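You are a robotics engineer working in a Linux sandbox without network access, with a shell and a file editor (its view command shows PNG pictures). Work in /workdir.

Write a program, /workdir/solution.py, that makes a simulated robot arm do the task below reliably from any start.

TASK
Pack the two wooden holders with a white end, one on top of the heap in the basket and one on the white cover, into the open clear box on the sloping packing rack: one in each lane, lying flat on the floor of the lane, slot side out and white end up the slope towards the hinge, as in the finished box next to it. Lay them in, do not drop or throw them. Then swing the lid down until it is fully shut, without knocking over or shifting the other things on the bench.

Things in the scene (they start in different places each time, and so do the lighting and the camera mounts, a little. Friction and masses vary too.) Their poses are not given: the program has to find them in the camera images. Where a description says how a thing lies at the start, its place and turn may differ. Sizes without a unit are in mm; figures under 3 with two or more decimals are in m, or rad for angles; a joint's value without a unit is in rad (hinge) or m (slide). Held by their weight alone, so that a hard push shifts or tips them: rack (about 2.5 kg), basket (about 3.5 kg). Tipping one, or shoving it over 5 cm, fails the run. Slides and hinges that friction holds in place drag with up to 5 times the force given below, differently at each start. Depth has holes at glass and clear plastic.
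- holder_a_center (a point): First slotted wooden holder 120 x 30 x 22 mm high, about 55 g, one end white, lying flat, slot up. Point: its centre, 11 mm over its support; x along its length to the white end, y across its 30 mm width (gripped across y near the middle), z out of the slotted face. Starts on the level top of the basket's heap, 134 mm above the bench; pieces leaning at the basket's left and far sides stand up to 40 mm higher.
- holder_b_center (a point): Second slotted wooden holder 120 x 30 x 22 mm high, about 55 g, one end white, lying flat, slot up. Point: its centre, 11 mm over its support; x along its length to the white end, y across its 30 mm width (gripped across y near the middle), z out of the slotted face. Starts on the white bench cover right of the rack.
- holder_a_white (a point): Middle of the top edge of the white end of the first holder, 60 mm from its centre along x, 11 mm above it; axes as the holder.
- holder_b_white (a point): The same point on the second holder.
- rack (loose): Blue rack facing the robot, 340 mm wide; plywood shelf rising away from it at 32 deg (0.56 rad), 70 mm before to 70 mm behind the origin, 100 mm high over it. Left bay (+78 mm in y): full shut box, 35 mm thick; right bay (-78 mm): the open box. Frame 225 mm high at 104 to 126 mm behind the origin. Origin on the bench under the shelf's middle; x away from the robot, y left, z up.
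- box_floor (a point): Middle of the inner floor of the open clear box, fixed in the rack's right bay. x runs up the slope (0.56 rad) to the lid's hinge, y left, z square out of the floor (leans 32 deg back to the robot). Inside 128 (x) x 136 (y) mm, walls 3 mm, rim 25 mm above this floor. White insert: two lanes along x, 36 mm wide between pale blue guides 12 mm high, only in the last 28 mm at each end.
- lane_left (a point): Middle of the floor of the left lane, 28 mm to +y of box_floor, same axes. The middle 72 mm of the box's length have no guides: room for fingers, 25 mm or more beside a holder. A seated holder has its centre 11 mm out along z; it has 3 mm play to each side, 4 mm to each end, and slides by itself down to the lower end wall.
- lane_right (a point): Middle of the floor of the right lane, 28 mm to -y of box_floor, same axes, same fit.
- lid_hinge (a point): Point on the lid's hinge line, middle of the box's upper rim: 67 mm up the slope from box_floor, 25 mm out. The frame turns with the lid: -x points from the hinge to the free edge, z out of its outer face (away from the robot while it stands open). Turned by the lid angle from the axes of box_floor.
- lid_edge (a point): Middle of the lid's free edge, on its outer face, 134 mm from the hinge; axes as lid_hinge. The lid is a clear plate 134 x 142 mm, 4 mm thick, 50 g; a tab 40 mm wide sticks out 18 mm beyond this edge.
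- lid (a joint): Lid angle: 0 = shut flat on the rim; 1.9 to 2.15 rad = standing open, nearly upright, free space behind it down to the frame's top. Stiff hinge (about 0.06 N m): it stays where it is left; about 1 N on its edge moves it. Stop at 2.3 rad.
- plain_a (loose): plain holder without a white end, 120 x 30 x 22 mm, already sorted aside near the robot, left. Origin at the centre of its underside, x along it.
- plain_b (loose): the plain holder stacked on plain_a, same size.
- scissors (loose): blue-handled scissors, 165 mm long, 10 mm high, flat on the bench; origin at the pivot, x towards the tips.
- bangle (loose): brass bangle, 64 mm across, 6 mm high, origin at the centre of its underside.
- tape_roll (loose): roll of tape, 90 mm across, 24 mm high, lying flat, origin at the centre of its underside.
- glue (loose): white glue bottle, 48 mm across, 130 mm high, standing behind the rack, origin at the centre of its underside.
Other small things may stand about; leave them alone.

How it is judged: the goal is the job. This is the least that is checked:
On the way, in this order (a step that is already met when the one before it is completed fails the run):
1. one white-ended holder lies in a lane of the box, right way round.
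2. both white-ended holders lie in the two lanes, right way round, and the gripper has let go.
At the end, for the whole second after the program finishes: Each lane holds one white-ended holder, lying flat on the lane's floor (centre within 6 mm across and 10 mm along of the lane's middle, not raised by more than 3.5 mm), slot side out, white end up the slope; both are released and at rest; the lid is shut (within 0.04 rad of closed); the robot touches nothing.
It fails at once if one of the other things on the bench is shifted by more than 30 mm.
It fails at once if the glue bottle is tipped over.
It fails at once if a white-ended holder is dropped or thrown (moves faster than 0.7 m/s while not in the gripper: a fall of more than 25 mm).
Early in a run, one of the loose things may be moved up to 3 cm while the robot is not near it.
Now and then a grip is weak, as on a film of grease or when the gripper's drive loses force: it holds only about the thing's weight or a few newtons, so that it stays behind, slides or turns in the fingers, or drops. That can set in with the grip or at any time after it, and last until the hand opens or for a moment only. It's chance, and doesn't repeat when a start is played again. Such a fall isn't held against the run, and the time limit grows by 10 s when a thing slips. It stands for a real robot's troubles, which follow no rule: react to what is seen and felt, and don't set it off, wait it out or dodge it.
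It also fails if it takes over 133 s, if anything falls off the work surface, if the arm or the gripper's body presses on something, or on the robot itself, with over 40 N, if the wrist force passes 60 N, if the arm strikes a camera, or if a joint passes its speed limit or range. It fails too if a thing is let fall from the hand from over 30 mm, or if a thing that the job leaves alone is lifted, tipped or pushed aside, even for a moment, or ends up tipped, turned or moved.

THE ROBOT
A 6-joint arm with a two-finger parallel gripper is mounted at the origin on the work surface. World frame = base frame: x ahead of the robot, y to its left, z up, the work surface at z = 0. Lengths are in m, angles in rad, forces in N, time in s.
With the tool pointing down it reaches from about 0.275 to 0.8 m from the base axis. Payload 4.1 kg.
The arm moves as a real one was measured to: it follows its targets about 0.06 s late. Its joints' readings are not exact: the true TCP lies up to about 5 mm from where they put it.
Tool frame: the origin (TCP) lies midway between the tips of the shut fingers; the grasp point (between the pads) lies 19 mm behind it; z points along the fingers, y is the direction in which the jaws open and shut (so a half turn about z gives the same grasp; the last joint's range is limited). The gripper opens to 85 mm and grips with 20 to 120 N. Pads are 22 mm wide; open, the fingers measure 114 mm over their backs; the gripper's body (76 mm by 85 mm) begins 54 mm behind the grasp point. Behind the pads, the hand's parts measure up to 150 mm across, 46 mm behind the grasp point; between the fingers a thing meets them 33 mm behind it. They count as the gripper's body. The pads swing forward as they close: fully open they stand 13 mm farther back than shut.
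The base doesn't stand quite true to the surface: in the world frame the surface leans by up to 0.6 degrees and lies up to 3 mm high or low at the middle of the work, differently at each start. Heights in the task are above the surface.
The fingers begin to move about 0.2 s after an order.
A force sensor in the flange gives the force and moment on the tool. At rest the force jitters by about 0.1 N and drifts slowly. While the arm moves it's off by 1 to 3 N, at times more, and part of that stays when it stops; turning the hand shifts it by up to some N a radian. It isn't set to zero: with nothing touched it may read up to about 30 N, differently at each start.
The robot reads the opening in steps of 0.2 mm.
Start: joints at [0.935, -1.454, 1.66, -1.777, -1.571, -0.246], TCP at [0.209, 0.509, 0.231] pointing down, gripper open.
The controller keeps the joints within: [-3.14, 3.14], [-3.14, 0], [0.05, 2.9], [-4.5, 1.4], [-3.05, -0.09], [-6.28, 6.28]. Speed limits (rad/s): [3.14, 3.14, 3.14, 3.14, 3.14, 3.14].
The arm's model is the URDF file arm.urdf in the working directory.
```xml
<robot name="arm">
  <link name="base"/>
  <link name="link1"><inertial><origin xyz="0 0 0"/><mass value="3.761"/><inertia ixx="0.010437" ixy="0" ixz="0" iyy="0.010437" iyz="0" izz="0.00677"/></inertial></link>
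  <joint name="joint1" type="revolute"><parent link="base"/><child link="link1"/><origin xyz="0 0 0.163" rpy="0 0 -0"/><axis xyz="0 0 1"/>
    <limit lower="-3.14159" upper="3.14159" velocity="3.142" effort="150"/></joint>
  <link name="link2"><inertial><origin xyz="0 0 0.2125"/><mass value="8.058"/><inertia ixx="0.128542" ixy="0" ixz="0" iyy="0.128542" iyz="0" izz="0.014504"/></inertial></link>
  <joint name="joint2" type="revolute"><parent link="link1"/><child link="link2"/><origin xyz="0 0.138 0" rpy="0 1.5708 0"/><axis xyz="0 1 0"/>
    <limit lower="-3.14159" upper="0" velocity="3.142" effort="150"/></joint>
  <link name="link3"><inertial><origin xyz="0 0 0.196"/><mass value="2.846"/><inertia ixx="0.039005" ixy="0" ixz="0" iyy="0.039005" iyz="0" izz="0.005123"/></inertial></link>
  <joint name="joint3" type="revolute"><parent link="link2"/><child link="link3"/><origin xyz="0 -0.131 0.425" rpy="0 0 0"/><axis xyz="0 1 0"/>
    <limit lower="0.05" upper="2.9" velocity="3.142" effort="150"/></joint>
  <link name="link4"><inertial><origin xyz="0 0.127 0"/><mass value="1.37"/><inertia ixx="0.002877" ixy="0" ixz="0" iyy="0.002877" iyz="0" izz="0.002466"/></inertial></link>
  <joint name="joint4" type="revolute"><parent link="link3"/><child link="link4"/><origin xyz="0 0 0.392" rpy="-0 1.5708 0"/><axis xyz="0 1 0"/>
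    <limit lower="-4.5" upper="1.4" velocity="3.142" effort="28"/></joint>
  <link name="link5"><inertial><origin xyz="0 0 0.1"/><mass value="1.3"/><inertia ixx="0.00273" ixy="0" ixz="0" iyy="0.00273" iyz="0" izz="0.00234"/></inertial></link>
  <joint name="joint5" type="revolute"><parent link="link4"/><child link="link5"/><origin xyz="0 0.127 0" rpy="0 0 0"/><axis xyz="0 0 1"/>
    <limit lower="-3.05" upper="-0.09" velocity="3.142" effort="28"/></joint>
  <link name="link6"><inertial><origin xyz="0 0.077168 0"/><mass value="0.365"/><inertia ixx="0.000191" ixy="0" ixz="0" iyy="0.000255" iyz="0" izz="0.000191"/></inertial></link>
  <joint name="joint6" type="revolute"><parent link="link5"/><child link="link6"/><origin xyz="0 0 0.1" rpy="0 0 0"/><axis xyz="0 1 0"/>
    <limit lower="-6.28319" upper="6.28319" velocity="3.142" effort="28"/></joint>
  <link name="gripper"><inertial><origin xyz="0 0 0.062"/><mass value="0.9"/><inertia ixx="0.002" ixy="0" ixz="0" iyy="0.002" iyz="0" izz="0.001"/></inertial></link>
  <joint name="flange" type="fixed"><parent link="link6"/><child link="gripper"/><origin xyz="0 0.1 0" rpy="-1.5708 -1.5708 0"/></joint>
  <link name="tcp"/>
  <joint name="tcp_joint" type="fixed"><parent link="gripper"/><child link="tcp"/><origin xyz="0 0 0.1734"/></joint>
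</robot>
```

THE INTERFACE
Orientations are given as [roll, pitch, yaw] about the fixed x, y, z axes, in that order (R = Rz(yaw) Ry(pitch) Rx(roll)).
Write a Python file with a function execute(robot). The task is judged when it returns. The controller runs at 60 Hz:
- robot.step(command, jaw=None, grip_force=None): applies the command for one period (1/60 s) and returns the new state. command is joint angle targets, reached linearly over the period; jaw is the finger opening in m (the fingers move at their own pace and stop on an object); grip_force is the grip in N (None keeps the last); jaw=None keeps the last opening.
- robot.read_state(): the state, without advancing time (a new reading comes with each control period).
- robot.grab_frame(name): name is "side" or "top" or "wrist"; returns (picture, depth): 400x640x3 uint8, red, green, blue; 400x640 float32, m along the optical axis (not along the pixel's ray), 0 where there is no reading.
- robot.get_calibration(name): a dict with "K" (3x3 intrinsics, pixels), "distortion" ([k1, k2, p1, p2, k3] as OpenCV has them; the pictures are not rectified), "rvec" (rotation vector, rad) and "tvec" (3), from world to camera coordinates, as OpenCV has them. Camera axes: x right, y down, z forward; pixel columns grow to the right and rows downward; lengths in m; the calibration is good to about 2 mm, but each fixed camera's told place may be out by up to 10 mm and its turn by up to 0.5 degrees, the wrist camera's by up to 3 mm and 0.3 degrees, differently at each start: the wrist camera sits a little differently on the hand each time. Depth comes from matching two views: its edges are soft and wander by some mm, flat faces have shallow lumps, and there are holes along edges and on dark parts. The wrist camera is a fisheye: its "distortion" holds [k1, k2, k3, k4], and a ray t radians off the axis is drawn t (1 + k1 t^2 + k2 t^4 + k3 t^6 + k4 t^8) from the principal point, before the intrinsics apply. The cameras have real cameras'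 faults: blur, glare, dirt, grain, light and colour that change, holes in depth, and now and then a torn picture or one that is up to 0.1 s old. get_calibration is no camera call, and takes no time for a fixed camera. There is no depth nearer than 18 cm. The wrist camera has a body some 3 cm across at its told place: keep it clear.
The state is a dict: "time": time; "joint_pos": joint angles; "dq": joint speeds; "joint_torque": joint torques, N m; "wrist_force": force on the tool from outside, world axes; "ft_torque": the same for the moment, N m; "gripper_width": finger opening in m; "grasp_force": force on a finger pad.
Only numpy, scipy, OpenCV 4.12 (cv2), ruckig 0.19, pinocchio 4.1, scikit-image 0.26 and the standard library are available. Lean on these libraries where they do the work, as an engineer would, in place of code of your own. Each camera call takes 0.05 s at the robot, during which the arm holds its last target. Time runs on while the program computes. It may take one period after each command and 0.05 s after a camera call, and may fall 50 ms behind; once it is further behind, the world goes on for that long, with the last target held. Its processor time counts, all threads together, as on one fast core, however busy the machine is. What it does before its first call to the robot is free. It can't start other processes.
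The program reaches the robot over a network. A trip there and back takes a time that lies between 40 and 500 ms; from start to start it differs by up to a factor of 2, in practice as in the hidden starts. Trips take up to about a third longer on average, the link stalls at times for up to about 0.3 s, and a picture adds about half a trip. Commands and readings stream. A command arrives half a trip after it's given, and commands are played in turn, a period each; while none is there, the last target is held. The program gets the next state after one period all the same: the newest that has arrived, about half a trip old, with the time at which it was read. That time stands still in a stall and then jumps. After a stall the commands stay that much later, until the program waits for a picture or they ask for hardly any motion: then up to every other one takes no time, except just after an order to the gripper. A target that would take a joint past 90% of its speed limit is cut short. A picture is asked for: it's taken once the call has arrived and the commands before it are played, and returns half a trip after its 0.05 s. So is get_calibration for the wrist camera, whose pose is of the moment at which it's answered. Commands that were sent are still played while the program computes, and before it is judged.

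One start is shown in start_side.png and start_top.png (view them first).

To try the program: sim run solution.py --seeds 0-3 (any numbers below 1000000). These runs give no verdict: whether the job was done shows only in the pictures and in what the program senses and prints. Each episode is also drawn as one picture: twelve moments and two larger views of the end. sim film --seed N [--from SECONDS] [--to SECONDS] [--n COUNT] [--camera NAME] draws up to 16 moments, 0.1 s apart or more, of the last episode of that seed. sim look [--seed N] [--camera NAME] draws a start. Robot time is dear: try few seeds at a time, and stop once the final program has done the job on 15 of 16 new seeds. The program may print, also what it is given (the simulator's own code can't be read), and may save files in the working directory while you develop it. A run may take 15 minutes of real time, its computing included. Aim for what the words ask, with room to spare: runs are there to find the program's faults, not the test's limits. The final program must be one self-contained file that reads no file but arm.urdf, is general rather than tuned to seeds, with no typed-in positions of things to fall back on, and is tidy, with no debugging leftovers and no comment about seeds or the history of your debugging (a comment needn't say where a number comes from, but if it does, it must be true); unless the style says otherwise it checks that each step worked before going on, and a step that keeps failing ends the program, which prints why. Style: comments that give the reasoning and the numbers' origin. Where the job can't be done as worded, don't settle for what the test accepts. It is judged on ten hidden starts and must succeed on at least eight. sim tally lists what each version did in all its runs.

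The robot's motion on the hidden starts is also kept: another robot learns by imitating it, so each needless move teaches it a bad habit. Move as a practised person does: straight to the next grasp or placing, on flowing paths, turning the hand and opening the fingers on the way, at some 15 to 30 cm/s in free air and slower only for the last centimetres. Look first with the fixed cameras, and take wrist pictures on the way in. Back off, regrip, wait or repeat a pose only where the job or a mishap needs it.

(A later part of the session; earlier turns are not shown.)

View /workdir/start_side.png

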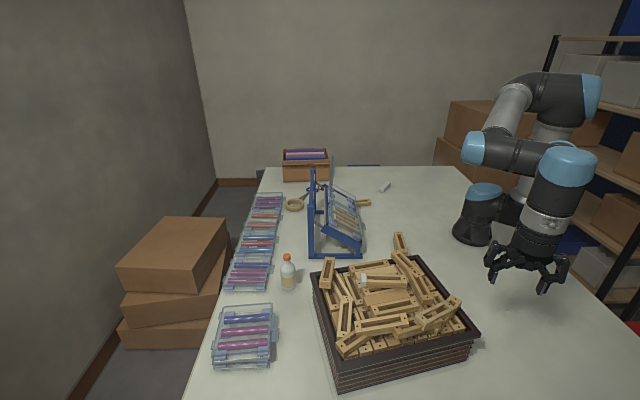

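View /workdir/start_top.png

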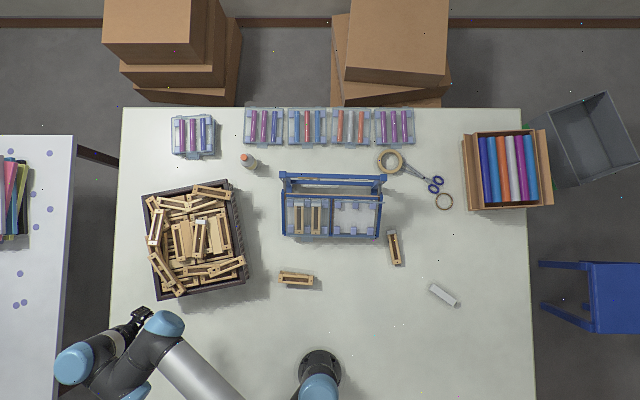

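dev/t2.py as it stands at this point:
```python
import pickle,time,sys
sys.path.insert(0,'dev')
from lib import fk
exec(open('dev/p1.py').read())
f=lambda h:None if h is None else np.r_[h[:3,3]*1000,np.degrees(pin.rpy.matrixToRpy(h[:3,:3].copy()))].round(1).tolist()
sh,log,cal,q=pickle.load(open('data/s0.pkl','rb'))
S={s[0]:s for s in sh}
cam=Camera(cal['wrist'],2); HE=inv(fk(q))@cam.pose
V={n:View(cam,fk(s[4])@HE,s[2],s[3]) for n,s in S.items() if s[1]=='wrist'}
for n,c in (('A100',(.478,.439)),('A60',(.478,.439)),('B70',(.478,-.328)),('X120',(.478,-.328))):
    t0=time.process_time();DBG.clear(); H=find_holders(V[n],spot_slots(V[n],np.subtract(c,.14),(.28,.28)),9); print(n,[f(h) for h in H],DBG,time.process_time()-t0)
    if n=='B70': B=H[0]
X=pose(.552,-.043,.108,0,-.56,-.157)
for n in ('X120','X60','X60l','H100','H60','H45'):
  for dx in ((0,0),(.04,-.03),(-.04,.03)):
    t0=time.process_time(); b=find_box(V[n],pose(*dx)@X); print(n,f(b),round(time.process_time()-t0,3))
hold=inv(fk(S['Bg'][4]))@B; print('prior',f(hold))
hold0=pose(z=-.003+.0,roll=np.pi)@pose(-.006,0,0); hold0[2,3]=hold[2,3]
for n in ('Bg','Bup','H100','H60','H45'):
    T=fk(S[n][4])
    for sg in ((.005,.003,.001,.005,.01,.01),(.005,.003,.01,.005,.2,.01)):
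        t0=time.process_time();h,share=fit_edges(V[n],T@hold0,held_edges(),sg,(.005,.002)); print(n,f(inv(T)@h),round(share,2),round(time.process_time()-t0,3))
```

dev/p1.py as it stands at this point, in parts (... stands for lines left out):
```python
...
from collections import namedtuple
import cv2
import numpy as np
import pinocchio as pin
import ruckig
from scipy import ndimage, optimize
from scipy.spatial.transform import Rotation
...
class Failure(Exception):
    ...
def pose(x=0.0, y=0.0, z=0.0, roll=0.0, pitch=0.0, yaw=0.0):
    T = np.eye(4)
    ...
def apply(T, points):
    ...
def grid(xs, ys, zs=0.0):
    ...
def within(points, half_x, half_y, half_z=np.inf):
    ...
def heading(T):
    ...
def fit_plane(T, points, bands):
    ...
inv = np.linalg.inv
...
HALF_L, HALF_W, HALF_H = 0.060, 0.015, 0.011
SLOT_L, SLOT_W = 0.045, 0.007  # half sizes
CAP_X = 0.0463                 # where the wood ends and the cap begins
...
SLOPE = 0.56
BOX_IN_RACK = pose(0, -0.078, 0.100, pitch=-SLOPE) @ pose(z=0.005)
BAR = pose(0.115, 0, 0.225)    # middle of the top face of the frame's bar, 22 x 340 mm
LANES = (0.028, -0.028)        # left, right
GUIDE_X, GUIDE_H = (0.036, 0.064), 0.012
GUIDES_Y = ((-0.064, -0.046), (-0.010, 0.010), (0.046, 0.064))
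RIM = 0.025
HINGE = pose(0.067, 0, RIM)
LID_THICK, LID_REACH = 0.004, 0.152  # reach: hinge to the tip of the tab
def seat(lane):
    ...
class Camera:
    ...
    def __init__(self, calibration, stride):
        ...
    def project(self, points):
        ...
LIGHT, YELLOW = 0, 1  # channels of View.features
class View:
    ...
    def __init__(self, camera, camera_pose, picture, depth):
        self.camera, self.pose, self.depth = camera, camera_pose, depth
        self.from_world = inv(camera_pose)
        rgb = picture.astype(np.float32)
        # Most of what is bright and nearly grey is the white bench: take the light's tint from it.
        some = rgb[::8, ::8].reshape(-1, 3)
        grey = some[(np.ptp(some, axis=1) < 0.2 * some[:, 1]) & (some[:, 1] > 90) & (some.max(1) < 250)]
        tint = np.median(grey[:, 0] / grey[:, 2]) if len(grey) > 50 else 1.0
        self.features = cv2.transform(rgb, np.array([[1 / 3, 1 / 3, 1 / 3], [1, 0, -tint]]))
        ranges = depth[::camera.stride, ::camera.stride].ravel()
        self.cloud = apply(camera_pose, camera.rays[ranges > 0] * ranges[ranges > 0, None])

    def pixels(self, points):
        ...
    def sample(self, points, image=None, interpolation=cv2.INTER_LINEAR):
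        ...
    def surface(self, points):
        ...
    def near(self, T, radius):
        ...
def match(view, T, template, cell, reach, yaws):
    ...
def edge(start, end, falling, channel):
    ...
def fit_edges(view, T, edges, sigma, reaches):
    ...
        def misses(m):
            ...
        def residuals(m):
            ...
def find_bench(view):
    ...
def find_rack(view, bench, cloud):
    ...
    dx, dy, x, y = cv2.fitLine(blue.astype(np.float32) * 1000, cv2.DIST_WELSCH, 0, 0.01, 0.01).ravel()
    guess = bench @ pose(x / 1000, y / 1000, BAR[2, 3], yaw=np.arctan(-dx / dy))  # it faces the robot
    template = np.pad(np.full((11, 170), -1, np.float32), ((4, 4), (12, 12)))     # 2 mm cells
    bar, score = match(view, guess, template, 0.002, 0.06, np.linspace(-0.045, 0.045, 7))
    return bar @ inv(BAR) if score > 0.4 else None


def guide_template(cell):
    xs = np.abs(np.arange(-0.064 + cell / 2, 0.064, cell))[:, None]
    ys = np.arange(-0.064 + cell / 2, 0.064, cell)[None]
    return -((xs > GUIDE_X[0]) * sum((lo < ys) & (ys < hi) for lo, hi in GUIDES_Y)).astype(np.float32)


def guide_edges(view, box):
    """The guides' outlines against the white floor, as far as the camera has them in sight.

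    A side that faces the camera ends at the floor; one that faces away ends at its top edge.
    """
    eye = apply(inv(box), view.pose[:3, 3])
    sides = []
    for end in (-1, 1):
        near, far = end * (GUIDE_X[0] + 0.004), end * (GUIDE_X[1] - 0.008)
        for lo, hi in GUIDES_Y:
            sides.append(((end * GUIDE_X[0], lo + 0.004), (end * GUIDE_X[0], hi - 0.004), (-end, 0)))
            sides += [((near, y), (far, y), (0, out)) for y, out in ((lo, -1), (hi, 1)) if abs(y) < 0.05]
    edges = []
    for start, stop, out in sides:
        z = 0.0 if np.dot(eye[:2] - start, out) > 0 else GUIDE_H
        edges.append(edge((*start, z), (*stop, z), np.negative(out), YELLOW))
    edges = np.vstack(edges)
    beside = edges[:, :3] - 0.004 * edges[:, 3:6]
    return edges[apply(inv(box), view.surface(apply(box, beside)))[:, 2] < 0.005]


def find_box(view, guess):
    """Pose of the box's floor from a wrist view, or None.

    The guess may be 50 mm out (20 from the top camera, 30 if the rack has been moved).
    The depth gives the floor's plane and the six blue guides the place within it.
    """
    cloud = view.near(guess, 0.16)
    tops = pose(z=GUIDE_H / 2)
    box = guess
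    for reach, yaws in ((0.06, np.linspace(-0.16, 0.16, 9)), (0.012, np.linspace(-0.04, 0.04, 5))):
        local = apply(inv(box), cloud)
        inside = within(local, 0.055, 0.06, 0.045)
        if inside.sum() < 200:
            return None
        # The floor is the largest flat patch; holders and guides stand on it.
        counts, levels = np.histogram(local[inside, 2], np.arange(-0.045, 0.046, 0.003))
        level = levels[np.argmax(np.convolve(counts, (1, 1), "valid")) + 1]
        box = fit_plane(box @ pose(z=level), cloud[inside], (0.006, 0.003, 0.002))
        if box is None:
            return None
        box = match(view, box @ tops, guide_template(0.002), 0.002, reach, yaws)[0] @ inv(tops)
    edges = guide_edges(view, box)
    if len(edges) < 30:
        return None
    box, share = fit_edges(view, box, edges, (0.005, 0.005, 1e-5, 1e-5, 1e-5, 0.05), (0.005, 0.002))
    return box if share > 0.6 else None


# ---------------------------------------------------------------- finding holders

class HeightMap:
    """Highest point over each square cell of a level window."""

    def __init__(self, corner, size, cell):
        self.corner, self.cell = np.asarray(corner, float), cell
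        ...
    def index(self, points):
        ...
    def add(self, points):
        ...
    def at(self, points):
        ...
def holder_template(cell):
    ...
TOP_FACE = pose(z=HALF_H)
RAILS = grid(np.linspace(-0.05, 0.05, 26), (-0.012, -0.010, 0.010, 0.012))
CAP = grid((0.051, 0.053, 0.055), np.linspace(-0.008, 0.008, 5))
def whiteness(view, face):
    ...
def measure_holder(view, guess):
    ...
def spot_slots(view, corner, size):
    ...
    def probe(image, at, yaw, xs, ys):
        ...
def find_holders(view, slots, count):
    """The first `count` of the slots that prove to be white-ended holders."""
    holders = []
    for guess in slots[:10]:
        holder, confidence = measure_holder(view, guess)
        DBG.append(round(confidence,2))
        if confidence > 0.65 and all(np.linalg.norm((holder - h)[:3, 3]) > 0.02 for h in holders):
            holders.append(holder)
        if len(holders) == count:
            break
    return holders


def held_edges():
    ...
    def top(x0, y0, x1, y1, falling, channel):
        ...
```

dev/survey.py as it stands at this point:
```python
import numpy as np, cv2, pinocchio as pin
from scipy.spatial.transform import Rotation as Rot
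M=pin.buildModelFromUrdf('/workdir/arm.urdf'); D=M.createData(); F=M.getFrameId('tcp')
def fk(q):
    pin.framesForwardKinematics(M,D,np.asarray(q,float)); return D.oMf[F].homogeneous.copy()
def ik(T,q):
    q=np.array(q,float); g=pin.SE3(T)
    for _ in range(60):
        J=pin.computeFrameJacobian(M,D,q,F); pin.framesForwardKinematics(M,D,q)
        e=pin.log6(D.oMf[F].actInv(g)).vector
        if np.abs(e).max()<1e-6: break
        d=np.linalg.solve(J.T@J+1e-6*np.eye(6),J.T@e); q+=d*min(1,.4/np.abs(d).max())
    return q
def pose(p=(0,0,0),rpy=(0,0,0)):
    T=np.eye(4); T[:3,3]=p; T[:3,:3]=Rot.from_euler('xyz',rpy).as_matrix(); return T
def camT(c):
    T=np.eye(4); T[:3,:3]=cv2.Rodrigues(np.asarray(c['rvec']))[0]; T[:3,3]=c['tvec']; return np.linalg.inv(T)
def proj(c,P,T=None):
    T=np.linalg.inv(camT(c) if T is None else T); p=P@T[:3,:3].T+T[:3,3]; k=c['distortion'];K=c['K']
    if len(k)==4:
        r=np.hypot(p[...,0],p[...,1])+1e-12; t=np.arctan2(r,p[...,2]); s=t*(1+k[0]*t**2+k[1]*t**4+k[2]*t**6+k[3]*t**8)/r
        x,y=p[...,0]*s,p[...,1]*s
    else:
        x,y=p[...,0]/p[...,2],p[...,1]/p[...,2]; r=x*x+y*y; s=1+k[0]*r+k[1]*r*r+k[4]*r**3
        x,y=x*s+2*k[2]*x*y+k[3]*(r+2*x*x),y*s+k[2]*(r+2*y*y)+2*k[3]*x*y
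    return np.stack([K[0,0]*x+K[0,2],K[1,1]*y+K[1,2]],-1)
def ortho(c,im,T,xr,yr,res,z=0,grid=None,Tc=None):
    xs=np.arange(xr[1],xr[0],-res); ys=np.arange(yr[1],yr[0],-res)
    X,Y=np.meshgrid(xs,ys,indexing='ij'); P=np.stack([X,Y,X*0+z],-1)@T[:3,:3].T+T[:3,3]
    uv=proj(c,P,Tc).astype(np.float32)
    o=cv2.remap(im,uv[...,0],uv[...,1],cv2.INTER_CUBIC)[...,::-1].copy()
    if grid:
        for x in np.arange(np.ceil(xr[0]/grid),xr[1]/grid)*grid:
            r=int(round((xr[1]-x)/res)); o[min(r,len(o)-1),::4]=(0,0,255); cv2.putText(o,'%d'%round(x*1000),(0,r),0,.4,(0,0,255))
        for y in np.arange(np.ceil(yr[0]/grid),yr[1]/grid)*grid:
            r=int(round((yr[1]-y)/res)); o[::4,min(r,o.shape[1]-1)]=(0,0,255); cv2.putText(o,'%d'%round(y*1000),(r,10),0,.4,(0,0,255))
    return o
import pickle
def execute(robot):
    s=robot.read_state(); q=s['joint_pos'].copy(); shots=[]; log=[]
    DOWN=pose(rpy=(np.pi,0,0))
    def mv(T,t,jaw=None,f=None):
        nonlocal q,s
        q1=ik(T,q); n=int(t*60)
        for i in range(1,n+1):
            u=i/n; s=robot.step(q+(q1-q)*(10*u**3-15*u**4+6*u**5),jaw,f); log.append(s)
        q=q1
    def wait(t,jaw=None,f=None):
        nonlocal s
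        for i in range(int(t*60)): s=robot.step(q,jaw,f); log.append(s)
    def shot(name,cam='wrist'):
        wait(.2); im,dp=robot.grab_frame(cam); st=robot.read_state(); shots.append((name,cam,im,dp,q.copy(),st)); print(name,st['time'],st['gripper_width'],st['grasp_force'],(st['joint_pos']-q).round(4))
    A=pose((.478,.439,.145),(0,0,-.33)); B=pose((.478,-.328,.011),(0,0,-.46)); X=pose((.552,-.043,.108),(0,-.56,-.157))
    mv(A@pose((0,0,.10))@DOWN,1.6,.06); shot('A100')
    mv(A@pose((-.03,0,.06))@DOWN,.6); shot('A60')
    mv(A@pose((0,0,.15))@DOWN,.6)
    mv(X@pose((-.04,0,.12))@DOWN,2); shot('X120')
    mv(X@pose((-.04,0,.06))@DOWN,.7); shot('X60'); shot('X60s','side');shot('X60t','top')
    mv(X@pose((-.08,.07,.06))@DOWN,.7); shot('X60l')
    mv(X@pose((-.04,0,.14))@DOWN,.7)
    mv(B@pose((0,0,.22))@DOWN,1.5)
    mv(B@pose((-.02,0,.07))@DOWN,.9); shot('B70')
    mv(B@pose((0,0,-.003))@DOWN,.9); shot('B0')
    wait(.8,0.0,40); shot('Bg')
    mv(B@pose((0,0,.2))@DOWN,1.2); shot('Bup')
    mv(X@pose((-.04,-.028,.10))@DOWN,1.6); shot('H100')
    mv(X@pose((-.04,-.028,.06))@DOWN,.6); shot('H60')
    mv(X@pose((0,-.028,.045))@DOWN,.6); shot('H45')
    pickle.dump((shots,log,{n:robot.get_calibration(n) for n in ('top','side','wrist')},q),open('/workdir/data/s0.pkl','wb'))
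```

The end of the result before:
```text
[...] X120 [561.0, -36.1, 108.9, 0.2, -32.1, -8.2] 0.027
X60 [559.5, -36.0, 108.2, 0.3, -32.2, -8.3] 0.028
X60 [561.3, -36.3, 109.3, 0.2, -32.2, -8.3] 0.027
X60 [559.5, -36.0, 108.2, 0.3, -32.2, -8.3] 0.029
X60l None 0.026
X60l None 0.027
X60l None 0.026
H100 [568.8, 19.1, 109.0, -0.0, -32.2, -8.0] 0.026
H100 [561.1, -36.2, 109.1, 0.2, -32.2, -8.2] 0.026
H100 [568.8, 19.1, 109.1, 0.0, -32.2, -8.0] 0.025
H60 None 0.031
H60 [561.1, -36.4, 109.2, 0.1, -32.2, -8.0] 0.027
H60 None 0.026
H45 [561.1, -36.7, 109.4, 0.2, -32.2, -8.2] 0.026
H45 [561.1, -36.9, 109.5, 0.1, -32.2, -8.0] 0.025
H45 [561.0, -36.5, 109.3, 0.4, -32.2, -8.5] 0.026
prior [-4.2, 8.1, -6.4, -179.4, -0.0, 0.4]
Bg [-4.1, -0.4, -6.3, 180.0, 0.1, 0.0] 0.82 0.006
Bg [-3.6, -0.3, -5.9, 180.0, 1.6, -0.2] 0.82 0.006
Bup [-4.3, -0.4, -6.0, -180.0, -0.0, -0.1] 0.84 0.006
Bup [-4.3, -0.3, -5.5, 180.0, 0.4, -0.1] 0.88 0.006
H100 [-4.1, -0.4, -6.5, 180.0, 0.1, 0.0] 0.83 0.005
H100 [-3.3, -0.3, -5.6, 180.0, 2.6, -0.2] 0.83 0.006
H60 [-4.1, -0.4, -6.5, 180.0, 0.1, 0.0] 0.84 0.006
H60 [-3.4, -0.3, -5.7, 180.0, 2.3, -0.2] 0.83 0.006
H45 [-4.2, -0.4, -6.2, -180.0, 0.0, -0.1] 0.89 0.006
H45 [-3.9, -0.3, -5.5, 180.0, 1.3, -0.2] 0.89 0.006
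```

```bash
cd /workdir; cat > dev/t3.py <<'E'
exec(open('dev/t2.py').read().split("for n,c in")[0])
box=pose(.5603,-.0362,.1086,*np.radians([.2,-32.2,-8.2]))
for n in ('X120','X60','X60l','H100','H60','H45'):
    v=V[n]; E=guide_edges(v,box); off=np.arange(-.005,.005,.0001)
    L=apply(box,E[:,None,:3]+off[:,None]*E[:,None,3:6]); pr=v.sample(L)[...,1]
    o=-off[(-ndimage.gaussian_filter1d(pr,5,axis=1,order=1,mode='nearest')).argmax(1)]*1000
    print(n,apply(inv(box),v.pose[:3,3]).round(3))
    keys=[('x',round(e[0]*1000),round(e[2]*1000)) if e[3] else ('y',round(e[1]*1000),round(e[2]*1000)) for e in E]
    print('   ',[(k,round(float(np.median(o[[kk==k for kk in keys]])),1)) for k in sorted(set(keys))])
    P=apply(inv(box),v.cloud); p=P[within(P-(0,0,.012),.07,.02,.004)]; print('   ',np.median(p[:,2]))
E
python3 dev/t3.py
```

```text
X120 [0.026 0.012 0.266]
    [(('x', -36, 0), -1.5), (('x', 36, 0), -1.3), (('y', -46, 0), -1.1), (('y', -10, 12), -0.9), (('y', 10, 0), -0.3), (('y', 46, 0), -1.4)]
    0.011642547141310244
X60 [0.025 0.011 0.206]
    [(('x', -36, 0), -1.3), (('x', 36, 0), -1.6), (('y', -46, 0), -1.6), (('y', -10, 12), -0.3), (('y', 10, 0), -0.4), (('y', 46, 0), -0.7)]
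    0.011681048735421085
X60l [-0.014  0.082  0.205]
    [(('x', -36, 0), -0.0), (('x', 36, 0), -3.7), (('y', -46, 0), -2.3), (('y', -10, 12), -1.9), (('y', 10, 0), -1.5), (('y', 46, 12), -1.5)]
    0.01159716556750505
H100 [ 0.025 -0.016  0.246]
    [(('x', -36, 0), -1.6), (('x', 36, 0), -1.2), (('y', -46, 0), -0.8), (('y', -10, 0), -0.3), (('y', 10, 12), -0.6), (('y', 46, 0), -0.9)]
    0.011596558301637083
H60 [ 0.025 -0.017  0.206]
    [(('x', -36, 0), -1.4), (('x', 36, 0), -1.3), (('y', -46, 0), -1.0), (('y', -10, 0), -0.3), (('y', 10, 12), -0.7), (('y', 46, 0), -1.0)]
    0.011611868498108538
H45 [ 0.065 -0.017  0.191]
    [(('x', -36, 0), -1.9), (('x', 36, 12), -1.3), (('y', -46, 0), -1.4), (('y', -10, 0), 0.2), (('y', 10, 12), -1.0), (('y', 46, 0), -0.6)]
    0.011273157257343819
```

```bash
cd /workdir; python3 - <<'E'
s=open('dev/p1.py').read()
i=s.index('def guide_template'); j=s.index('def guide_edges')
s=s[:i]+s[j:]
s=s.replace('''    edges = np.vstack(edges)
    beside''','''    edges = np.vstack(edges)
    edges[:, :3] += 0.0011 * edges[:, 3:6]  # rounded corners make the guides look smaller (measured)
    beside''')
i=s.index('def find_box'); j=s.index('# ---------------------------------------------------------------- finding holders')
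s=s[:i]+'''def match_insert(box, cloud, reach, yaws):
    """Slide and turn the box in its floor's plane until floor and guide tops match the depth.

    Colour alone cannot tell one guide from the next; the floor's outline in the depth can.
    """
    cell = 0.002
    x, y, _ = grid(*[np.arange(-0.079, 0.08, cell)] * 2).T
    guide = (np.abs(x) > GUIDE_X[0]) & np.any([(lo < y) & (y < hi) for lo, hi in GUIDES_Y], axis=0)
    inside = (np.abs(x) < GUIDE_X[1]) & (np.abs(y) < GUIDES_Y[-1][1])
    votes = np.c_[np.where(inside & ~guide, 1, -1), np.where(inside & guide, 2, -1)]
    template = votes.reshape(80, 80, 2).astype(np.float32)
    half = 0.08 + reach
    best = (box, -np.inf)
    for yaw in yaws:
        turned = box @ pose(yaw=yaw)
        local = apply(inv(turned), cloud)
        seen = np.zeros((round(2 * half / cell),) * 2 + (2,), np.float32)
        for layer, z in enumerate((0.0, GUIDE_H)):
            i, j = ((local[within(local - (0, 0, z), half, half, 0.003), :2] + half) / cell).astype(int).T
            seen[i, j, layer] = 1
        _, score, _, (col, row) = cv2.minMaxLoc(cv2.matchTemplate(seen, template, cv2.TM_CCORR))
        if score > best[1]:
            best = (turned @ pose(row * cell - reach, col * cell - reach), score)
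    return best[0]


def find_box(view, guess):
    """Pose of the box's floor from a wrist view, or None.

    The guess may be 50 mm out (20 from the top camera, 30 if the rack has been moved).
    The depth gives the floor's plane and rough place, the guides' edges the exact place.
    """
    cloud = view.near(guess, 0.16)
    box = guess
    for reach, yaws in ((0.06, np.linspace(-0.16, 0.16, 9)), (0.01, np.linspace(-0.04, 0.04, 5))):
        local = apply(inv(box), cloud)
        inside = within(local, 0.055, 0.06, 0.045)
        # The floor is the largest flat patch; holders and guides stand on it.
        counts, levels = np.histogram(local[inside, 2], np.arange(-0.045, 0.046, 0.003))
        level = levels[np.argmax(np.convolve(counts, (1, 1), "valid")) + 1]
        box = fit_plane(box @ pose(z=level), cloud[inside], (0.006, 0.003, 0.002))
        if box is None:
            return None
        cloud = cloud[np.abs(apply(inv(box), cloud)[:, 2]) < 0.03]
        box = match_insert(box, cloud, reach, yaws)
    edges = guide_edges(view, box)
    if len(edges) < 30:
        return None
    box, share = fit_edges(view, box, edges, (0.005, 0.005, 1e-5, 1e-5, 1e-5, 0.05), (0.005, 0.002))
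    DBG.append(('box',len(edges),round(share,2)))
    return box if share > 0.6 else None


'''+s[j:]
open('dev/p1.py','w').write(s)
E
python3 dev/t2.py | sed -n 5,22p; python3 - <<'E'
import pickle,numpy as np
sh,log,cal,q=pickle.load(open('/workdir/data/s0.pkl','rb'))
for s in log:
    if 16.0<s['time']<16.95: print(round(s['time'],3),round(s['gripper_width'],4),round(s['grasp_force'],1),s['wrist_force'].round(1))
E
```

```text
X120 [560.3, -36.1, 108.4, 0.3, -32.1, -8.3] 0.042
X120 [560.3, -36.1, 108.4, 0.3, -32.1, -8.3] 0.041
X120 [560.3, -36.1, 108.4, 0.3, -32.1, -8.3] 0.041
X60 [560.4, -36.7, 108.8, 0.2, -32.2, -8.3] 0.042
X60 [560.3, -36.7, 108.7, 0.3, -32.2, -8.3] 0.042
X60 [560.3, -36.7, 108.7, 0.3, -32.2, -8.3] 0.042
X60l [561.4, -36.6, 109.2, 0.5, -32.2, -8.6] 0.042
X60l [561.4, -36.5, 109.2, 0.5, -32.1, -8.5] 0.04
X60l [561.4, -36.5, 109.2, 0.5, -32.2, -8.6] 0.043
H100 [560.2, -36.0, 108.5, 0.3, -32.2, -8.5] 0.039
H100 [560.2, -36.0, 108.5, 0.3, -32.2, -8.5] 0.037
H100 [560.2, -36.0, 108.5, 0.3, -32.2, -8.5] 0.035
H60 [560.3, -36.1, 108.7, 0.1, -32.2, -8.1] 0.04
H60 [560.3, -36.2, 108.7, 0.1, -32.2, -8.1] 0.04
H60 [560.3, -36.2, 108.7, 0.1, -32.2, -8.1] 0.041
H45 [560.1, -36.6, 108.8, 0.2, -32.2, -8.2] 0.039
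H45 [560.1, -36.6, 108.8, 0.2, -32.2, -8.1] 0.039
H45 [560.1, -36.6, 108.8, 0.2, -32.2, -8.2] 0.038
16.108 0.0601 0.0 [ 8.5 -4.9 -7. ]
16.125 0.0601 0.0 [ 8.9 -4.7 -6.9]
16.142 0.0601 0.0 [ 8.8 -4.6 -6.6]
16.158 0.0601 0.0 [ 8.7 -4.4 -6.8]
16.175 0.0601 0.0 [ 8.5 -4.7 -6.4]
16.183 0.0601 0.0 [ 8.4 -4.8 -6.6]
16.183 0.0601 0.0 [ 8.4 -4.8 -6.6]
16.192 0.0601 0.0 [ 9.  -4.5 -6.7]
16.208 0.0601 0.0 [ 8.4 -4.7 -6.7]
16.25 0.0601 0.0 [ 8.7 -4.7 -6.8]
16.267 0.0601 0.0 [ 8.6 -5.1 -6.4]
16.275 0.0601 0.0 [ 8.6 -4.7 -6.5]
16.292 0.0601 0.0 [ 8.5 -4.7 -6.7]
16.325 0.0601 0.0 [ 8.4 -4.8 -6.5]
16.342 0.0601 0.0 [ 8.8 -4.8 -6.9]
16.358 0.0601 0.0 [ 8.9 -4.5 -6.5]
16.375 0.0601 0.0 [ 8.5 -4.9 -6.9]
16.392 0.0601 0.0 [ 8.6 -4.7 -6.5]
16.392 0.0601 0.0 [ 8.6 -4.7 -6.5]
16.4 0.0601 0.0 [ 8.4 -4.8 -6.8]
16.4 0.0601 0.0 [ 8.4 -4.8 -6.8]
16.4 0.0601 0.0 [ 8.4 -4.8 -6.8]
16.4 0.0601 0.0 [ 8.4 -4.8 -6.8]
16.483 0.0601 0.0 [ 8.8 -5.  -6.6]
16.5 0.0601 0.0 [ 8.7 -4.6 -6.9]
16.508 0.0601 0.0 [ 8.5 -4.6 -6.8]
16.525 0.0601 0.0 [ 8.5 -4.5 -6.4]
16.542 0.0601 0.0 [ 8.5 -4.9 -6.6]
16.575 0.0601 0.0 [ 8.6 -4.6 -6.7]
16.592 0.0587 0.0 [ 8.6 -4.9 -6.8]
16.608 0.0564 0.0 [ 8.9 -4.6 -7.1]
16.625 0.0541 0.0 [ 8.7 -4.7 -6.7]
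16.633 0.0529 0.0 [ 8.6 -5.  -6.7]
16.65 0.0506 0.0 [ 8.6 -4.7 -6.6]
16.667 0.048 0.1 [ 7.3 -6.9 -6.1]
16.683 0.0455 0.0 [ 8.4 -4.3 -7. ]
16.7 0.0432 0.0 [ 8.2 -5.5 -6.7]
16.717 0.0406 0.2 [ 8.5 -4.3 -6.2]
16.742 0.0369 0.1 [ 8.5 -5.  -6.5]
16.758 0.0343 0.1 [ 8.4 -4.6 -6.6]
16.775 0.0318 0.1 [ 8.4 -5.  -6.5]
16.792 0.0295 23.0 [ 4.4  2.  19.5]
16.8 0.029 41.2 [ 9.9 -5.9 -3.5]
16.817 0.029 40.9 [ 9.1 -4.7 -7.2]
16.833 0.029 41.5 [ 8.4 -4.7 -4.4]
16.858 0.029 41.3 [ 8.6 -4.8 -4.1]
16.875 0.029 41.3 [ 8.7 -4.5 -4.5]
16.892 0.029 41.3 [ 8.7 -5.  -4.6]
16.908 0.029 41.3 [ 8.8 -4.8 -4.2]
16.925 0.029 41.3 [ 8.7 -4.8 -4.4]
16.933 0.029 41.3 [ 8.8 -4.8 -4.2]
```

```bash
cd /workdir; cat > dev/p2.py <<'E'


def held_pose(view, hand, expected):
    """The held holder's pose in the hand's frame, or None if the picture shows it elsewhere.

    The pads centre and square the holder, so what is seen in y is the camera mount's error.
    Height and pitch show only in perspective, more coarsely than the depth gave them before
    the grip: they are freed only if the holder has clearly moved in the fingers.
    """
    edges = held_edges()
    firm, firm_share = fit_edges(view, hand @ expected, edges, (0.004, 0.003, 0.001, 0.005, 0.01, 0.01),
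                                 (0.005, 0.002))
    # A weak grip lets it slide along and down the pads and turn between them.
    template = holder_template(0.002)[30:]  # the half ahead of the fingers
    front = pose(HALF_L / 2, 0, HALF_H)
    tries = [match(view, hand @ expected @ pose(z=z, pitch=pitch) @ front, template, 0.002, 0.02, [0.0])
             for z in (0.0, -0.006) for pitch in np.linspace(-0.5, 0.5, 9)]
    start = max(tries, key=lambda t: t[1])[0] @ inv(front)
    free, free_share = fit_edges(view, start, edges, (0.006, 0.003, 0.008, 0.005, 0.2, 0.01),
                                 (0.005, 0.003, 0.002))
    moved = inv(firm) @ free
    DBG.append(('held',fmt(inv(hand)@firm),round(firm_share,2),fmt(inv(hand)@free),round(free_share,2)))
    if firm_share > 0.65 and (free_share < firm_share + 0.05 or abs(moved[2, 3]) < 0.002 and abs(moved[2, 0]) < 0.07):
        return inv(hand) @ firm
    return inv(hand) @ free if free_share > 0.65 else None


# ---------------------------------------------------------------- the arm

DT = 1 / 60
JOINT_LOW = np.array([-3.14, -3.14, 0.05, -4.5, -3.05, -6.28])
JOINT_HIGH = np.array([3.14, 0.0, 2.9, 1.4, -0.09, 6.28])
# All hand poses are the TCP's with z turned to point back up the fingers. A hand that grips a
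# holder then has the holder's axes, with the wrist camera over the white end.
FLIP = pose(roll=np.pi)
TRAVEL = 0.28       # m/s in free air
TURN_ARM = 0.2      # a turn of 1 rad counts as this much path, which keeps turns under 1.4 rad/s


def coordinates(T):
    """x, y, z, roll, pitch, yaw. Paths are straight in these, so the wrist never winds up."""
    return np.r_[T[:3, 3], pin.rpy.matrixToRpy(T[:3, :3].copy())]


class Path:
    """A polyline through waypoints (rows of coordinates), its corners rounded by a Gaussian."""

    def __init__(self, waypoints, rounding):
        waypoints = np.asarray(waypoints)
        steps = np.linalg.norm(np.diff(waypoints, axis=0) * np.repeat((1, TURN_ARM), 3), axis=1)
        knots = np.r_[0, np.cumsum(steps + 1e-9)]
        self.length = knots[-1]
        self.s = np.linspace(0, self.length, int(self.length / max(rounding / 8, 0.0005)) + 2)
        rows = np.stack([np.interp(self.s, knots, column) for column in waypoints.T], 1)
        sigma = min(rounding, self.length / 4) / self.s[1]
        pad = int(4 * sigma) + 2  # mirrored through the end points, which therefore stay put
        rows = np.pad(rows, ((pad, pad), (0, 0)), "reflect", reflect_type="odd")
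        self.rows = ndimage.gaussian_filter1d(rows, sigma, axis=0)[pad:-pad]

    def at(self, s):
        return pose(*(np.interp(s, self.s, column) for column in self.rows.T))


def schedule(length, speed, finish):
    """Distance along a path at each period. finish = (distance, speed) of a slower last stretch."""
    sections = [(length, speed, 0.0)]
    if finish and finish[0] < length - 0.005:
        sections = [(length - finish[0], speed, finish[1]), (length, finish[1], 0.0)]
    elif finish:
        sections = [(length, finish[1], 0.0)]
    limits, trajectory = ruckig.InputParameter(1), ruckig.Trajectory(1)
    limits.max_acceleration, limits.max_jerk = [0.8], [6.0]
    distances, t = [], DT
    for end, top, last in sections:
        limits.target_position, limits.target_velocity, limits.max_velocity = [end], [last], [top]
        ruckig.Ruckig(1).calculate(limits, trajectory)
        while t < trajectory.duration:
            distances.append(trajectory.at_time(t)[0][0])
            t += DT
        t -= trajectory.duration
        limits.current_position, limits.current_velocity = [end], [last]
    return distances + [length]


class Arm:
    """Streams hand paths to the robot and takes pictures."""

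    def __init__(self, robot):
        self.model = pin.buildModelFromUrdf("arm.urdf")
        self.data, self.tcp = self.model.createData(), self.model.getFrameId("tcp")
        self.robot = robot
        self.state = robot.read_state()
        self.q = np.array(self.state["joint_pos"], float)
        self.hand = self.forward(self.q)  # the last pose commanded
        self.cameras = {"wrist": Camera(robot.get_calibration("wrist"), 2)}
        self.mount = inv(self.hand) @ self.cameras["wrist"].pose

    def forward(self, q):
        pin.framesForwardKinematics(self.model, self.data, np.asarray(q, float))
        return self.data.oMf[self.tcp].homogeneous @ FLIP

    def inverse(self, hand, q):
        """Joint angles near q for a hand pose, by damped Newton steps; None if out of reach."""
        goal = pin.SE3(hand @ FLIP)
        for _ in range(40):
            pin.framesForwardKinematics(self.model, self.data, q)
            error = pin.log6(self.data.oMf[self.tcp].actInv(goal)).vector
            if np.abs(error).max() < 1e-6:
                return q if ((JOINT_LOW + 0.03 < q) & (q < JOINT_HIGH - 0.03)).all() else None
            J = pin.computeFrameJacobian(self.model, self.data, q, self.tcp)
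            change = np.linalg.solve(J.T @ J + 1e-6 * np.eye(6), J.T @ error)
            q = q + change * min(1.0, 0.3 / np.abs(change).max())
        return None

    def felt_pose(self):
        """Where the hand was when the newest reading was taken, about a round trip ago."""
        return self.forward(self.state["joint_pos"])

    def step(self, hand=None, jaw=None):
        if hand is not None:
            q = self.inverse(hand, self.q)
            if q is None or np.abs(q - self.q).max() > 2.7 * DT:  # the joints' limit is 3.14 rad/s
                raise Failure("the path leaves the arm's reach")
            self.q, self.hand = q, hand
        self.state = self.robot.step(self.q, jaw, None if jaw is None else GRIP_FORCE)

    def wait(self, seconds, until=lambda: False, jaw=None):
        """Hold still until a condition comes true; says whether it did in time."""
        for _ in range(round(seconds / DT)):
            self.step(jaw=jaw)
            if until():
                return True
        return False

    def caught_up(self):
        """The readings, which arrive late, show the arm at rest at its last target."""
        return (np.abs(self.state["joint_pos"] - self.q).max() < 0.0015
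                and np.abs(self.state["dq"]).max() < 0.008)

    def move(self, waypoints, speed=TRAVEL, rounding=0.03, finish=None, jaw=None, jaw_at=0.0, stop=None):
        """One flowing motion through hand poses; False if stop() cut it short.

        The jaw order goes out jaw_at along the path (from its end, if negative).
        """
        path = Path([coordinates(T) for T in (self.hand, *waypoints)], rounding)
        last = 0.0
        for s in schedule(path.length, speed, finish):
            self.step(path.at(s), jaw if s >= (jaw_at + path.length if jaw_at < 0 else jaw_at) else None)
            if stop and stop():
                for v in np.arange((s - last) / DT, 0, -2.0 * DT)[1:]:  # brake at 2 m/s^2
                    s += v * DT
                    self.step(path.at(s))
                return False
            last = s
        return True

    def look(self, name):
        if name not in self.cameras:
            self.cameras[name] = Camera(self.robot.get_calibration(name), 1)
        camera = self.cameras[name]
        if name == "wrist":
            self.wait(0.12)  # the arm lags 0.06 s, and a picture may be 0.1 s old
        picture, depth = self.robot.grab_frame(name)
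        self.state = self.robot.read_state()
        return View(camera, self.hand @ self.mount if name == "wrist" else camera.pose, picture, depth)

    def cloud_without_arm(self, view):
        """A fixed camera's cloud with the arm, and the soft depth round it, left out."""
        hand = self.forward(self.q)
        joints = np.array([joint.translation for joint in self.data.oMi] + [hand[:3, 3]])
        links = np.linspace(joints[:-1], joints[1:], 8).reshape(-1, 3)
        depth = view.depth.copy()
        for pixel, distance in zip(view.pixels(links), apply(view.from_world, links)[:, 2]):
            radius = 0.09 * view.camera.K[0, 0] / distance  # the hand's half width and a margin
            cv2.circle(depth, tuple(np.clip(pixel, -5000, 5000).astype(int).tolist()), int(radius), 0, -1)
        return view.points(depth)


class Touch:
    """Stop condition: the wrist force has changed by more than a limit. Notes where it began.

    Only changes count, since the sensor isn't zeroed; motion alone puts it off by up to 3 N.
    """

    def __init__(self, arm, limit):
        self.arm, self.limit, self.where = arm, limit, None
        self.rest = np.array(arm.state["wrist_force"])

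    def __call__(self):
        if self.where is None and np.linalg.norm(self.arm.state["wrist_force"] - self.rest) > self.limit:
            self.where = self.arm.felt_pose()
        return self.where is not None


# ---------------------------------------------------------------- free space

# Points on the underside of the hand (fingertips, linkage, body, camera; sizes from the task),
# and of a holder in it.
HAND_POINTS = np.vstack([grid((-0.011, 0.011), (-0.04, 0, 0.04), 0.0),
                         grid((-0.02, 0.02), (-0.075, 0.075), 0.055),
                         grid((-0.04, 0.04), (-0.04, 0.04), 0.07),
                         grid((0.07, 0.09), (0.0, 0.035), 0.12)])
HELD_POINTS = grid(np.linspace(-HALF_L, HALF_L, 5), (-HALF_W, HALF_W), -0.01)


def clear_plastic(box):
    """Points on what the depth cannot see: both boxes, and the lid at any angle it may start at."""
    def span(lo, hi):
        return np.linspace(lo, hi, int((hi - lo) / 0.004) + 1)

    up = span(0, RIM)
    walls = [grid((-0.065, 0.065), span(-0.07, 0.07), up), grid(span(-0.065, 0.065), (-0.069, 0.069), up)]
    full_box = grid(span(-0.07, 0.07), span(0.085, 0.23), 0.03)
    plate = grid(span(-LID_REACH, 0), span(-0.071, 0.071))
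    lid = [apply(HINGE @ pose(pitch=angle), plate) for angle in (1.9, 2.025, 2.15)]
    return apply(box, np.vstack([*walls, full_box, *lid]))


def obstacle_map(points):
    """Heights of everything in reach, widened by the 20 mm that the top camera may be out."""
    obstacles = HeightMap((-0.2, -0.9), (1.2, 1.8), 0.01).add(points)
    obstacles.z = ndimage.maximum_filter(obstacles.z, 5)
    return obstacles


def plan_route(start, goal, obstacles, loaded, leave):
    """Waypoints that back out along the fingers by at least `leave` and swing over to the goal.

    Of a family of arches, raised or pulled towards the robot, it takes the shortest that keeps
    25 mm over the obstacles. Lack of room is a cost and not a veto, as none has it at the ends.
    """
    body = np.vstack([HAND_POINTS, HELD_POINTS]) if loaded else HAND_POINTS
    first, last = coordinates(start), coordinates(goal)

    def cost(rows):
        path = Path([first, *rows], 0.03)
        samples = path.rows[::3]
        turns = Rotation.from_euler("xyz", samples[:, 3:]).as_matrix()
        points = samples[:, None, :3] + body @ turns.transpose(0, 2, 1)
        lack = np.maximum(obstacles.at(points) + 0.025 - points[..., 2], 0).max(1)
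        return path.length + 150 * lack.sum() * 3 * path.s[1]

    routes = []
    for back in (leave, leave + 0.04, leave + 0.09):
        out = coordinates(start @ pose(z=back))
        routes.append([out, last])
        routes += [[out, out + share * (last - out) + (-pull, 0, rise, 0, 0, 0), last]
                   for share in (0.3, 0.7) for pull in (0, 0.05, 0.1) for rise in (0, 0.04, 0.09, 0.18)
                   if pull or rise]
    return [pose(*row) for row in min(routes, key=cost)]


def choose_grasp(holder, cloud):
    """(hand pose, opening) that grips the holder across its middle without touching the cloud.

    The first choice puts the fingertips 4 mm over the support, with 10 mm to spare each side.
    Neighbours may call for a narrower opening, a shifted or shallower grip, or a half turn.
    """
    options = [(holder @ pose(shift, 0, height - HALF_H, yaw=turn), opening)
               for turn in (0.0, np.pi) for height in (0.004, 0.009, 0.013) for shift in (0.0, -0.012, 0.012)
               for opening in (0.050, 0.040)]
    cloud = cloud[~within(apply(inv(holder), cloud), HALF_L + 0.004, HALF_W + 0.004, 0.02)]
    best = (None, np.inf)
    for hand, opening in options:
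        p = apply(inv(hand), cloud)
        z = p[:, 2]
        hits = ((within(p, 0.014, opening / 2 + 0.016) & (z > -0.001))  # fingers
                | (within(p, 0.024, 0.075) & (z > 0.05))                # linkage
                | (within(p, 0.043, 0.048) & (z > 0.066))               # body
                | (within(p - (0.071, 0.017, 0), 0.022, 0.022) & (z > 0.118))).sum()  # camera
        if hits <= 6:  # a few stray depth readings
            return hand, opening
        if hits < best[1]:
            best = ((hand, opening), hits)
    DBG.append(('hits',best[1]))
    return best[0]


# ---------------------------------------------------------------- the job

GRIP_FORCE = 25.0    # N; some 50 times the holder's weight, yet it slips before a jam does harm
HOLDER_LOOK = pose(-0.03, 0, 0.09)  # the whole holder shows ahead of the fingers, with depth
BOX_LOOK = pose(-0.035, 0, 0.075)   # likewise all guides; 50 mm over the rim and clear of the lid


class Mishap(Exception):
    """A step went wrong and left a holder loose near `where`."""

    def __init__(self, why, where):
        super().__init__(why)
        self.where = where


class Job:
    def __init__(self, robot):
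        self.arm = Arm(robot)
        self.home = self.arm.hand
        self.seated = [False, False]
        self.leave = 0.0  # how far the next route must back straight out

    def say(self, text):
        print(f"{self.arm.state['time']:5.1f} s  {text}")

    def survey(self):
        """Find the rack and both holders with the fixed cameras; returns the holders, heap first."""
        rack, found = None, {}
        for name in ("top", "side", "top", "top"):  # the later ones only after glare or a torn picture
            view = self.arm.look(name)
            bench = find_bench(view)
            if name == "top" and rack is None:
                self.bench, self.clutter = bench, self.arm.cloud_without_arm(view)
                rack = find_rack(view, bench, self.clutter)
            slots = spot_slots(view, *WORK_AREA)
            for place, support in (("heap", 0.134), ("bench", 0.0)):  # task
                level = [T for T in slots if abs((inv(bench) @ T)[2, 3] - support - HALF_H) < 0.022]
                if place not in found:
                    found.update({place: T for T in find_holders(view, level, 1)})
            if rack is not None and len(found) == 2:
                self.set_box(rack @ BOX_IN_RACK)
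                return [found["heap"], found["bench"]]
        raise Failure("the fixed cameras do not show " + ("the rack" if rack is None else "both holders"))

    def set_box(self, box):
        self.box = box
        self.obstacles = obstacle_map(np.vstack([self.clutter, clear_plastic(box)]))

    def go(self, goal, loaded=False, **options):
        route = plan_route(self.arm.hand, goal, self.obstacles, loaded, self.leave)
        DBG.append(('route',[fmt(T) for T in route]))
        self.leave = 0.0
        return self.arm.move(route, **options)

    def holding(self):
        return self.arm.state["gripper_width"] > 0.02

    def pick(self, guess):
        """Grip the holder near the guess; returns its pose in the hand."""
        arm = self.arm
        self.go(guess @ HOLDER_LOOK, jaw=0.05, jaw_at=0.04)
        for _ in range(2):
            view = arm.look("wrist")
            holders = find_holders(view, spot_slots(view, guess[:2, 3] - 0.13, (0.26, 0.26)), 1)
            if holders:
                break
        else:
            raise Mishap("the holder is not where it was seen", guess)
        holder = holders[0]
        hand, opening = choose_grasp(holder, np.vstack([view.near(holder, 0.2), clear_plastic(self.box)]))
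        self.say(f"holder {fmt(holder)} guess {fmt(guess)} grasp {fmt(inv(holder)@hand)} {opening}")
        arm.step(jaw=opening)
        touch = Touch(arm, 12.0)
        # The fingers start 0.2 s after their order, so it goes out just before the hand is there.
        arm.move([hand @ pose(z=0.06), hand], 0.2, 0.01, finish=(0.015, 0.06), jaw=0.0, jaw_at=-0.001, stop=touch)
        self.leave = 0.07
        if touch.where is not None:
            arm.wait(0.4, jaw=opening)
            raise Mishap("the fingers met something on the way down", holder)
        closed = arm.wait(1.5, lambda: arm.state["grasp_force"] > 0.6 * GRIP_FORCE or not self.holding())
        if not closed or abs(arm.state["gripper_width"] - 2 * HALF_W) > 0.004:
            self.say(f"{arm.state['grasp_force']} {arm.state['gripper_width']}")
            arm.wait(0.4, jaw=opening)
            raise Mishap("the grip did not take hold", holder)
        # Closing has centred and squared the holder.
        x, _, z, _, pitch, yaw = coordinates(inv(hand) @ holder)
        return pose(x, 0, z, pitch=pitch, yaw=np.pi * round(yaw / np.pi))

    def look_at_box(self):
        """Measure the box anew and see which lanes are done."""
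        for _ in range(3):
            view = self.arm.look("wrist")
            box = find_box(view, self.box)
            if box is not None:
                self.set_box(box)
                self.seated = [is_seated(view, box, lane) for lane in (0, 1)]
                self.say(f"box {fmt(box)} {self.seated}")
                return view
        raise Failure("the wrist camera does not show the box")

    def place(self, hold):
        arm = self.arm
        lane = self.seated.index(False)
        self.go(self.box @ pose(y=LANES[lane]) @ BOX_LOOK, True, stop=lambda: not self.holding())
        if not self.holding():
            raise Mishap("the holder slipped from the fingers", arm.felt_pose())
        view = self.look_at_box()
        hold = held_pose(view, arm.hand, hold)
        if hold is None:
            raise Mishap("the holder has moved in the fingers", arm.hand)
        hand = self.box @ pose(z=0.0005) @ seat(lane) @ inv(hold)
        touch = Touch(arm, 6.0)
        above = self.box @ pose(z=0.05) @ inv(self.box) @ hand
        arm.move([above, hand], 0.15, 0.007, finish=(0.028, 0.04), stop=touch)
        arm.wait(1.0, lambda: touch() or arm.caught_up())
        self.say(f"touch {None if touch.where is None else fmt(inv(hand)@touch.where)} {arm.state['wrist_force']-touch.rest}")
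        MARK('seat')
        arm.wait(0.3, jaw=0.038)
        self.leave = 0.07
        self.seated[lane] = True

    def shut_lid(self):
        arm = self.arm
        hinge = self.box @ HINGE
        yaw = heading(self.box)
        upright = pose(*hinge[:3, 3], yaw=yaw)

        def pushing(angle):
            """Hand pose with the fingertips' leading edge on the lid, 118 mm from the hinge."""
            lid = hinge @ pose(pitch=angle)
            tilt = pose(pitch=-SLOPE * np.clip((1.5 - angle) / 1.3, 0, 1))
            hand = upright @ tilt
            hand[:3, 3] = apply(lid, (-0.118, 0, LID_THICK + 0.011 * abs(hand[:3, 0] @ lid[:3, 2])))
            return hand

        over = [upright @ pose(-0.07, 0, LID_REACH + 0.03, pitch=-0.15), upright @ pose(0.04, 0, LID_REACH + 0.035),
                upright @ pose(0.04, 0, 0.118)]
        arc = [pushing(angle) for angle in np.linspace(2.15, 0.06, 22)]
        arm.move(over + arc, 0.2, 0.012, finish=(0.03, 0.06), jaw=0.0)
        arm.wait(1.0, arm.caught_up)
        touch = Touch(arm, 5.0)
        MARK('creep')
        arm.move([pushing(0) @ pose(z=-0.005)], 0.006, stop=touch)
        arm.wait(1.0, arm.caught_up)
        self.say(f"lid touch {None if touch.where is None else fmt(inv(pushing(0))@touch.where)} {fmt(inv(pushing(0))@arm.hand)} {arm.state['wrist_force']-touch.rest}")
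        arm.move([arm.hand @ pose(z=0.08)])
        arm.look("wrist")

    def run(self):
        for guess in self.survey():
            self.place(self.pick(guess))
        self.arm.move([self.arm.hand @ pose(z=0.05), self.box @ BOX_LOOK @ pose(z=0.02)], rounding=0.01)
        self.look_at_box()
        self.shut_lid()


WORK_AREA = ((0.15, -0.7), (0.7, 1.4))


def is_seated(view, box, lane):
    holder, confidence = measure_holder(view, box @ seat(lane))
    off = np.abs(coordinates(inv(box @ seat(lane)) @ holder))
    DBG.append(('seat',round(confidence,2),fmt(inv(box @ seat(lane)) @ holder)))
    return bool(confidence > 0.65 and (off < (0.008, 0.005, 0.0025, 0.12, 0.04, 0.08)).all())


def fmt(h):
    return np.r_[h[:3,3]*1000,np.degrees(pin.rpy.matrixToRpy(h[:3,:3].copy()))].round(1).tolist()
MARK=lambda n:None

def execute(robot):
    try:
        Job(robot).run()
    except (Failure, Mishap) as failure:
        print("Stopped:", failure)
E
python3 - <<'E'
s=open('/workdir/dev/p1.py').read()
s=s.replace('''        ranges = depth[::camera.stride, ::camera.stride].ravel()
        self.cloud = apply(camera_pose, camera.rays[ranges > 0] * ranges[ranges > 0, None])
''','''        self.cloud = self.points(depth)

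    def points(self, depth):
        ranges = depth[::self.camera.stride, ::self.camera.stride].ravel()
        return apply(self.pose, self.camera.rays[ranges > 0] * ranges[ranges > 0, None])
''').replace("confidence > 0.65 and all(","confidence > 0.75 and all(")
open('/workdir/dev/p1.py','w').write(s)
E
cat > dev/rec.py <<'E'

import pickle as _pk
class _Rec:
    def __init__(s,r): s.r=r; s.log=[]; s.frames=[]; s.cal={}; s.q=None; s.st=None; s.marks=[]
    def step(s,q,jaw=None,grip_force=None):
        s.st=s.r.step(q,jaw,grip_force); s.q=np.array(q); s.log.append((s.q,jaw,s.st)); return s.st
    def read_state(s):
        s.st=s.r.read_state()
        if s.q is None: s.q=np.array(s.st['joint_pos']); s.q0=s.q
        return s.st
    def get_calibration(s,n): s.cal[n]=s.r.get_calibration(n); return s.cal[n]
    def grab_frame(s,n):
        f=s.r.grab_frame(n); s.frames.append((n,f[0],f[1],s.q,s.st['time'])); return f
_execute=execute
def execute(robot):
    global MARK
    r=_Rec(robot)
    def MARK(n):
        r.marks.append((n,len(r.log)))
        if n=='seat' and SEATPIC: r.grab_frame('wrist')
    try: _execute(r)
    finally:
        i=0
        while True:
            try: f=open(f'/workdir/data/r{i}.pkl','xb'); break
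            except FileExistsError: i+=1
        _pk.dump(dict(log=r.log,frames=r.frames,cal=r.cal,q0=r.q0,marks=r.marks,dbg=globals().get('DBG')),f); print('saved r%d'%i)
SEATPIC=True
E
cat dev/p1.py dev/p2.py dev/rec.py > dev/try.py; sim run dev/try.py --seeds 0; python3 -c "
import pickle
for d in pickle.load(open('data/r0.pkl','rb'))['dbg']: print(d)"
```

```text
seed 0: ran (24.67 s, 0.41 s of it while the program computed)
  peaks (forces smoothed over 0.04 s; joint_speed as a share of its limit): {'wrist_N': 4.68, 'joint_speed': 0.27}
  printed:
      3.3 s  holder [469.6, 434.4, 152.8, 1.7, -0.2, -16.8] guess [478.2, 438.1, 149.1, 0.0, 0.0, -18.0] grasp [12.0, 0.0, -7.0, 0.0, 0.0, 0.0] 0.05
      8.0 s  box [560.4, -37.0, 108.9, 0.2, -32.2, -8.0] [False, False]
     10.0 s  touch None [-0.79340037 -1.58109797  1.16276291]
     13.6 s  holder [469.9, -333.6, 14.1, -0.3, -0.0, -26.8] guess [477.3, -330.6, 7.3, 0.0, 0.0, -26.9] grasp [0.0, 0.0, -7.0, -0.0, -0.0, 0.0] 0.05
     17.9 s  box [560.0, -36.5, 108.7, 0.1, -32.0, -8.2] [True, False]
     19.8 s  touch None [0.62277408 0.50439891 1.53878588]
    Stopped: the wrist camera does not show the box
    saved r0
seed 0 drawn, picture: /workdir/pics/film_18_0.png
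1 run
0.95
0.96
('route', [[209.0, 508.7, 231.3, -0.0, 0.0, 67.7], [449.6, 447.4, 239.1, 0.0, 0.0, -18.0]])
0.85
('route', [[480.4, 429.2, 215.8, 1.7, -0.2, -16.8], [441.8, 122.3, 170.1, 0.8, -22.4, -11.3], [496.7, -9.2, 150.6, 0.5, -31.9, -9.0]])
('box', 80, np.float64(0.9))
('seat', 0.0, [-15.0, -14.6, -21.0, -0.3, 1.1, 6.7])
('seat', 0.0, [5.3, 13.1, -20.7, 7.7, 0.2, 1.8])
('held', [-11.6, 0.3, 6.8, 0.0, -0.0, 0.3], np.float64(0.86), [-12.3, 0.3, 6.9, 0.1, 1.8, 0.2], np.float64(0.85))
('route', [[513.4, -2.9, 212.2, 0.3, -32.2, -8.3], [494.6, -97.1, 217.8, 0.2, -22.5, -13.9], [450.6, -317.0, 97.3, 0.0, 0.0, -26.9]])
0.95
('route', [[470.1, -333.2, 117.1, -0.3, -0.0, -26.8], [432.4, -138.7, 142.7, 0.0, -22.5, -13.6], [487.6, -55.3, 153.7, 0.2, -32.2, -8.0]])
('box', 56, np.float64(0.71))
('seat', 0.95, [-2.9, -0.9, -0.1, 0.5, -0.6, -0.0])
('seat', 0.0, [0.0, 0.0, -0.0, 0.0, 0.0, 0.0])
('held', [0.6, 0.3, 7.0, -0.0, -0.0, -0.0], np.float64(0.89), [0.6, 0.2, 6.8, -0.0, -0.0, -0.0], np.float64(0.89))
('box', 49, np.float64(0.35))
('box', 64, np.float64(0.25))
('box', 58, np.float64(0.47))
```

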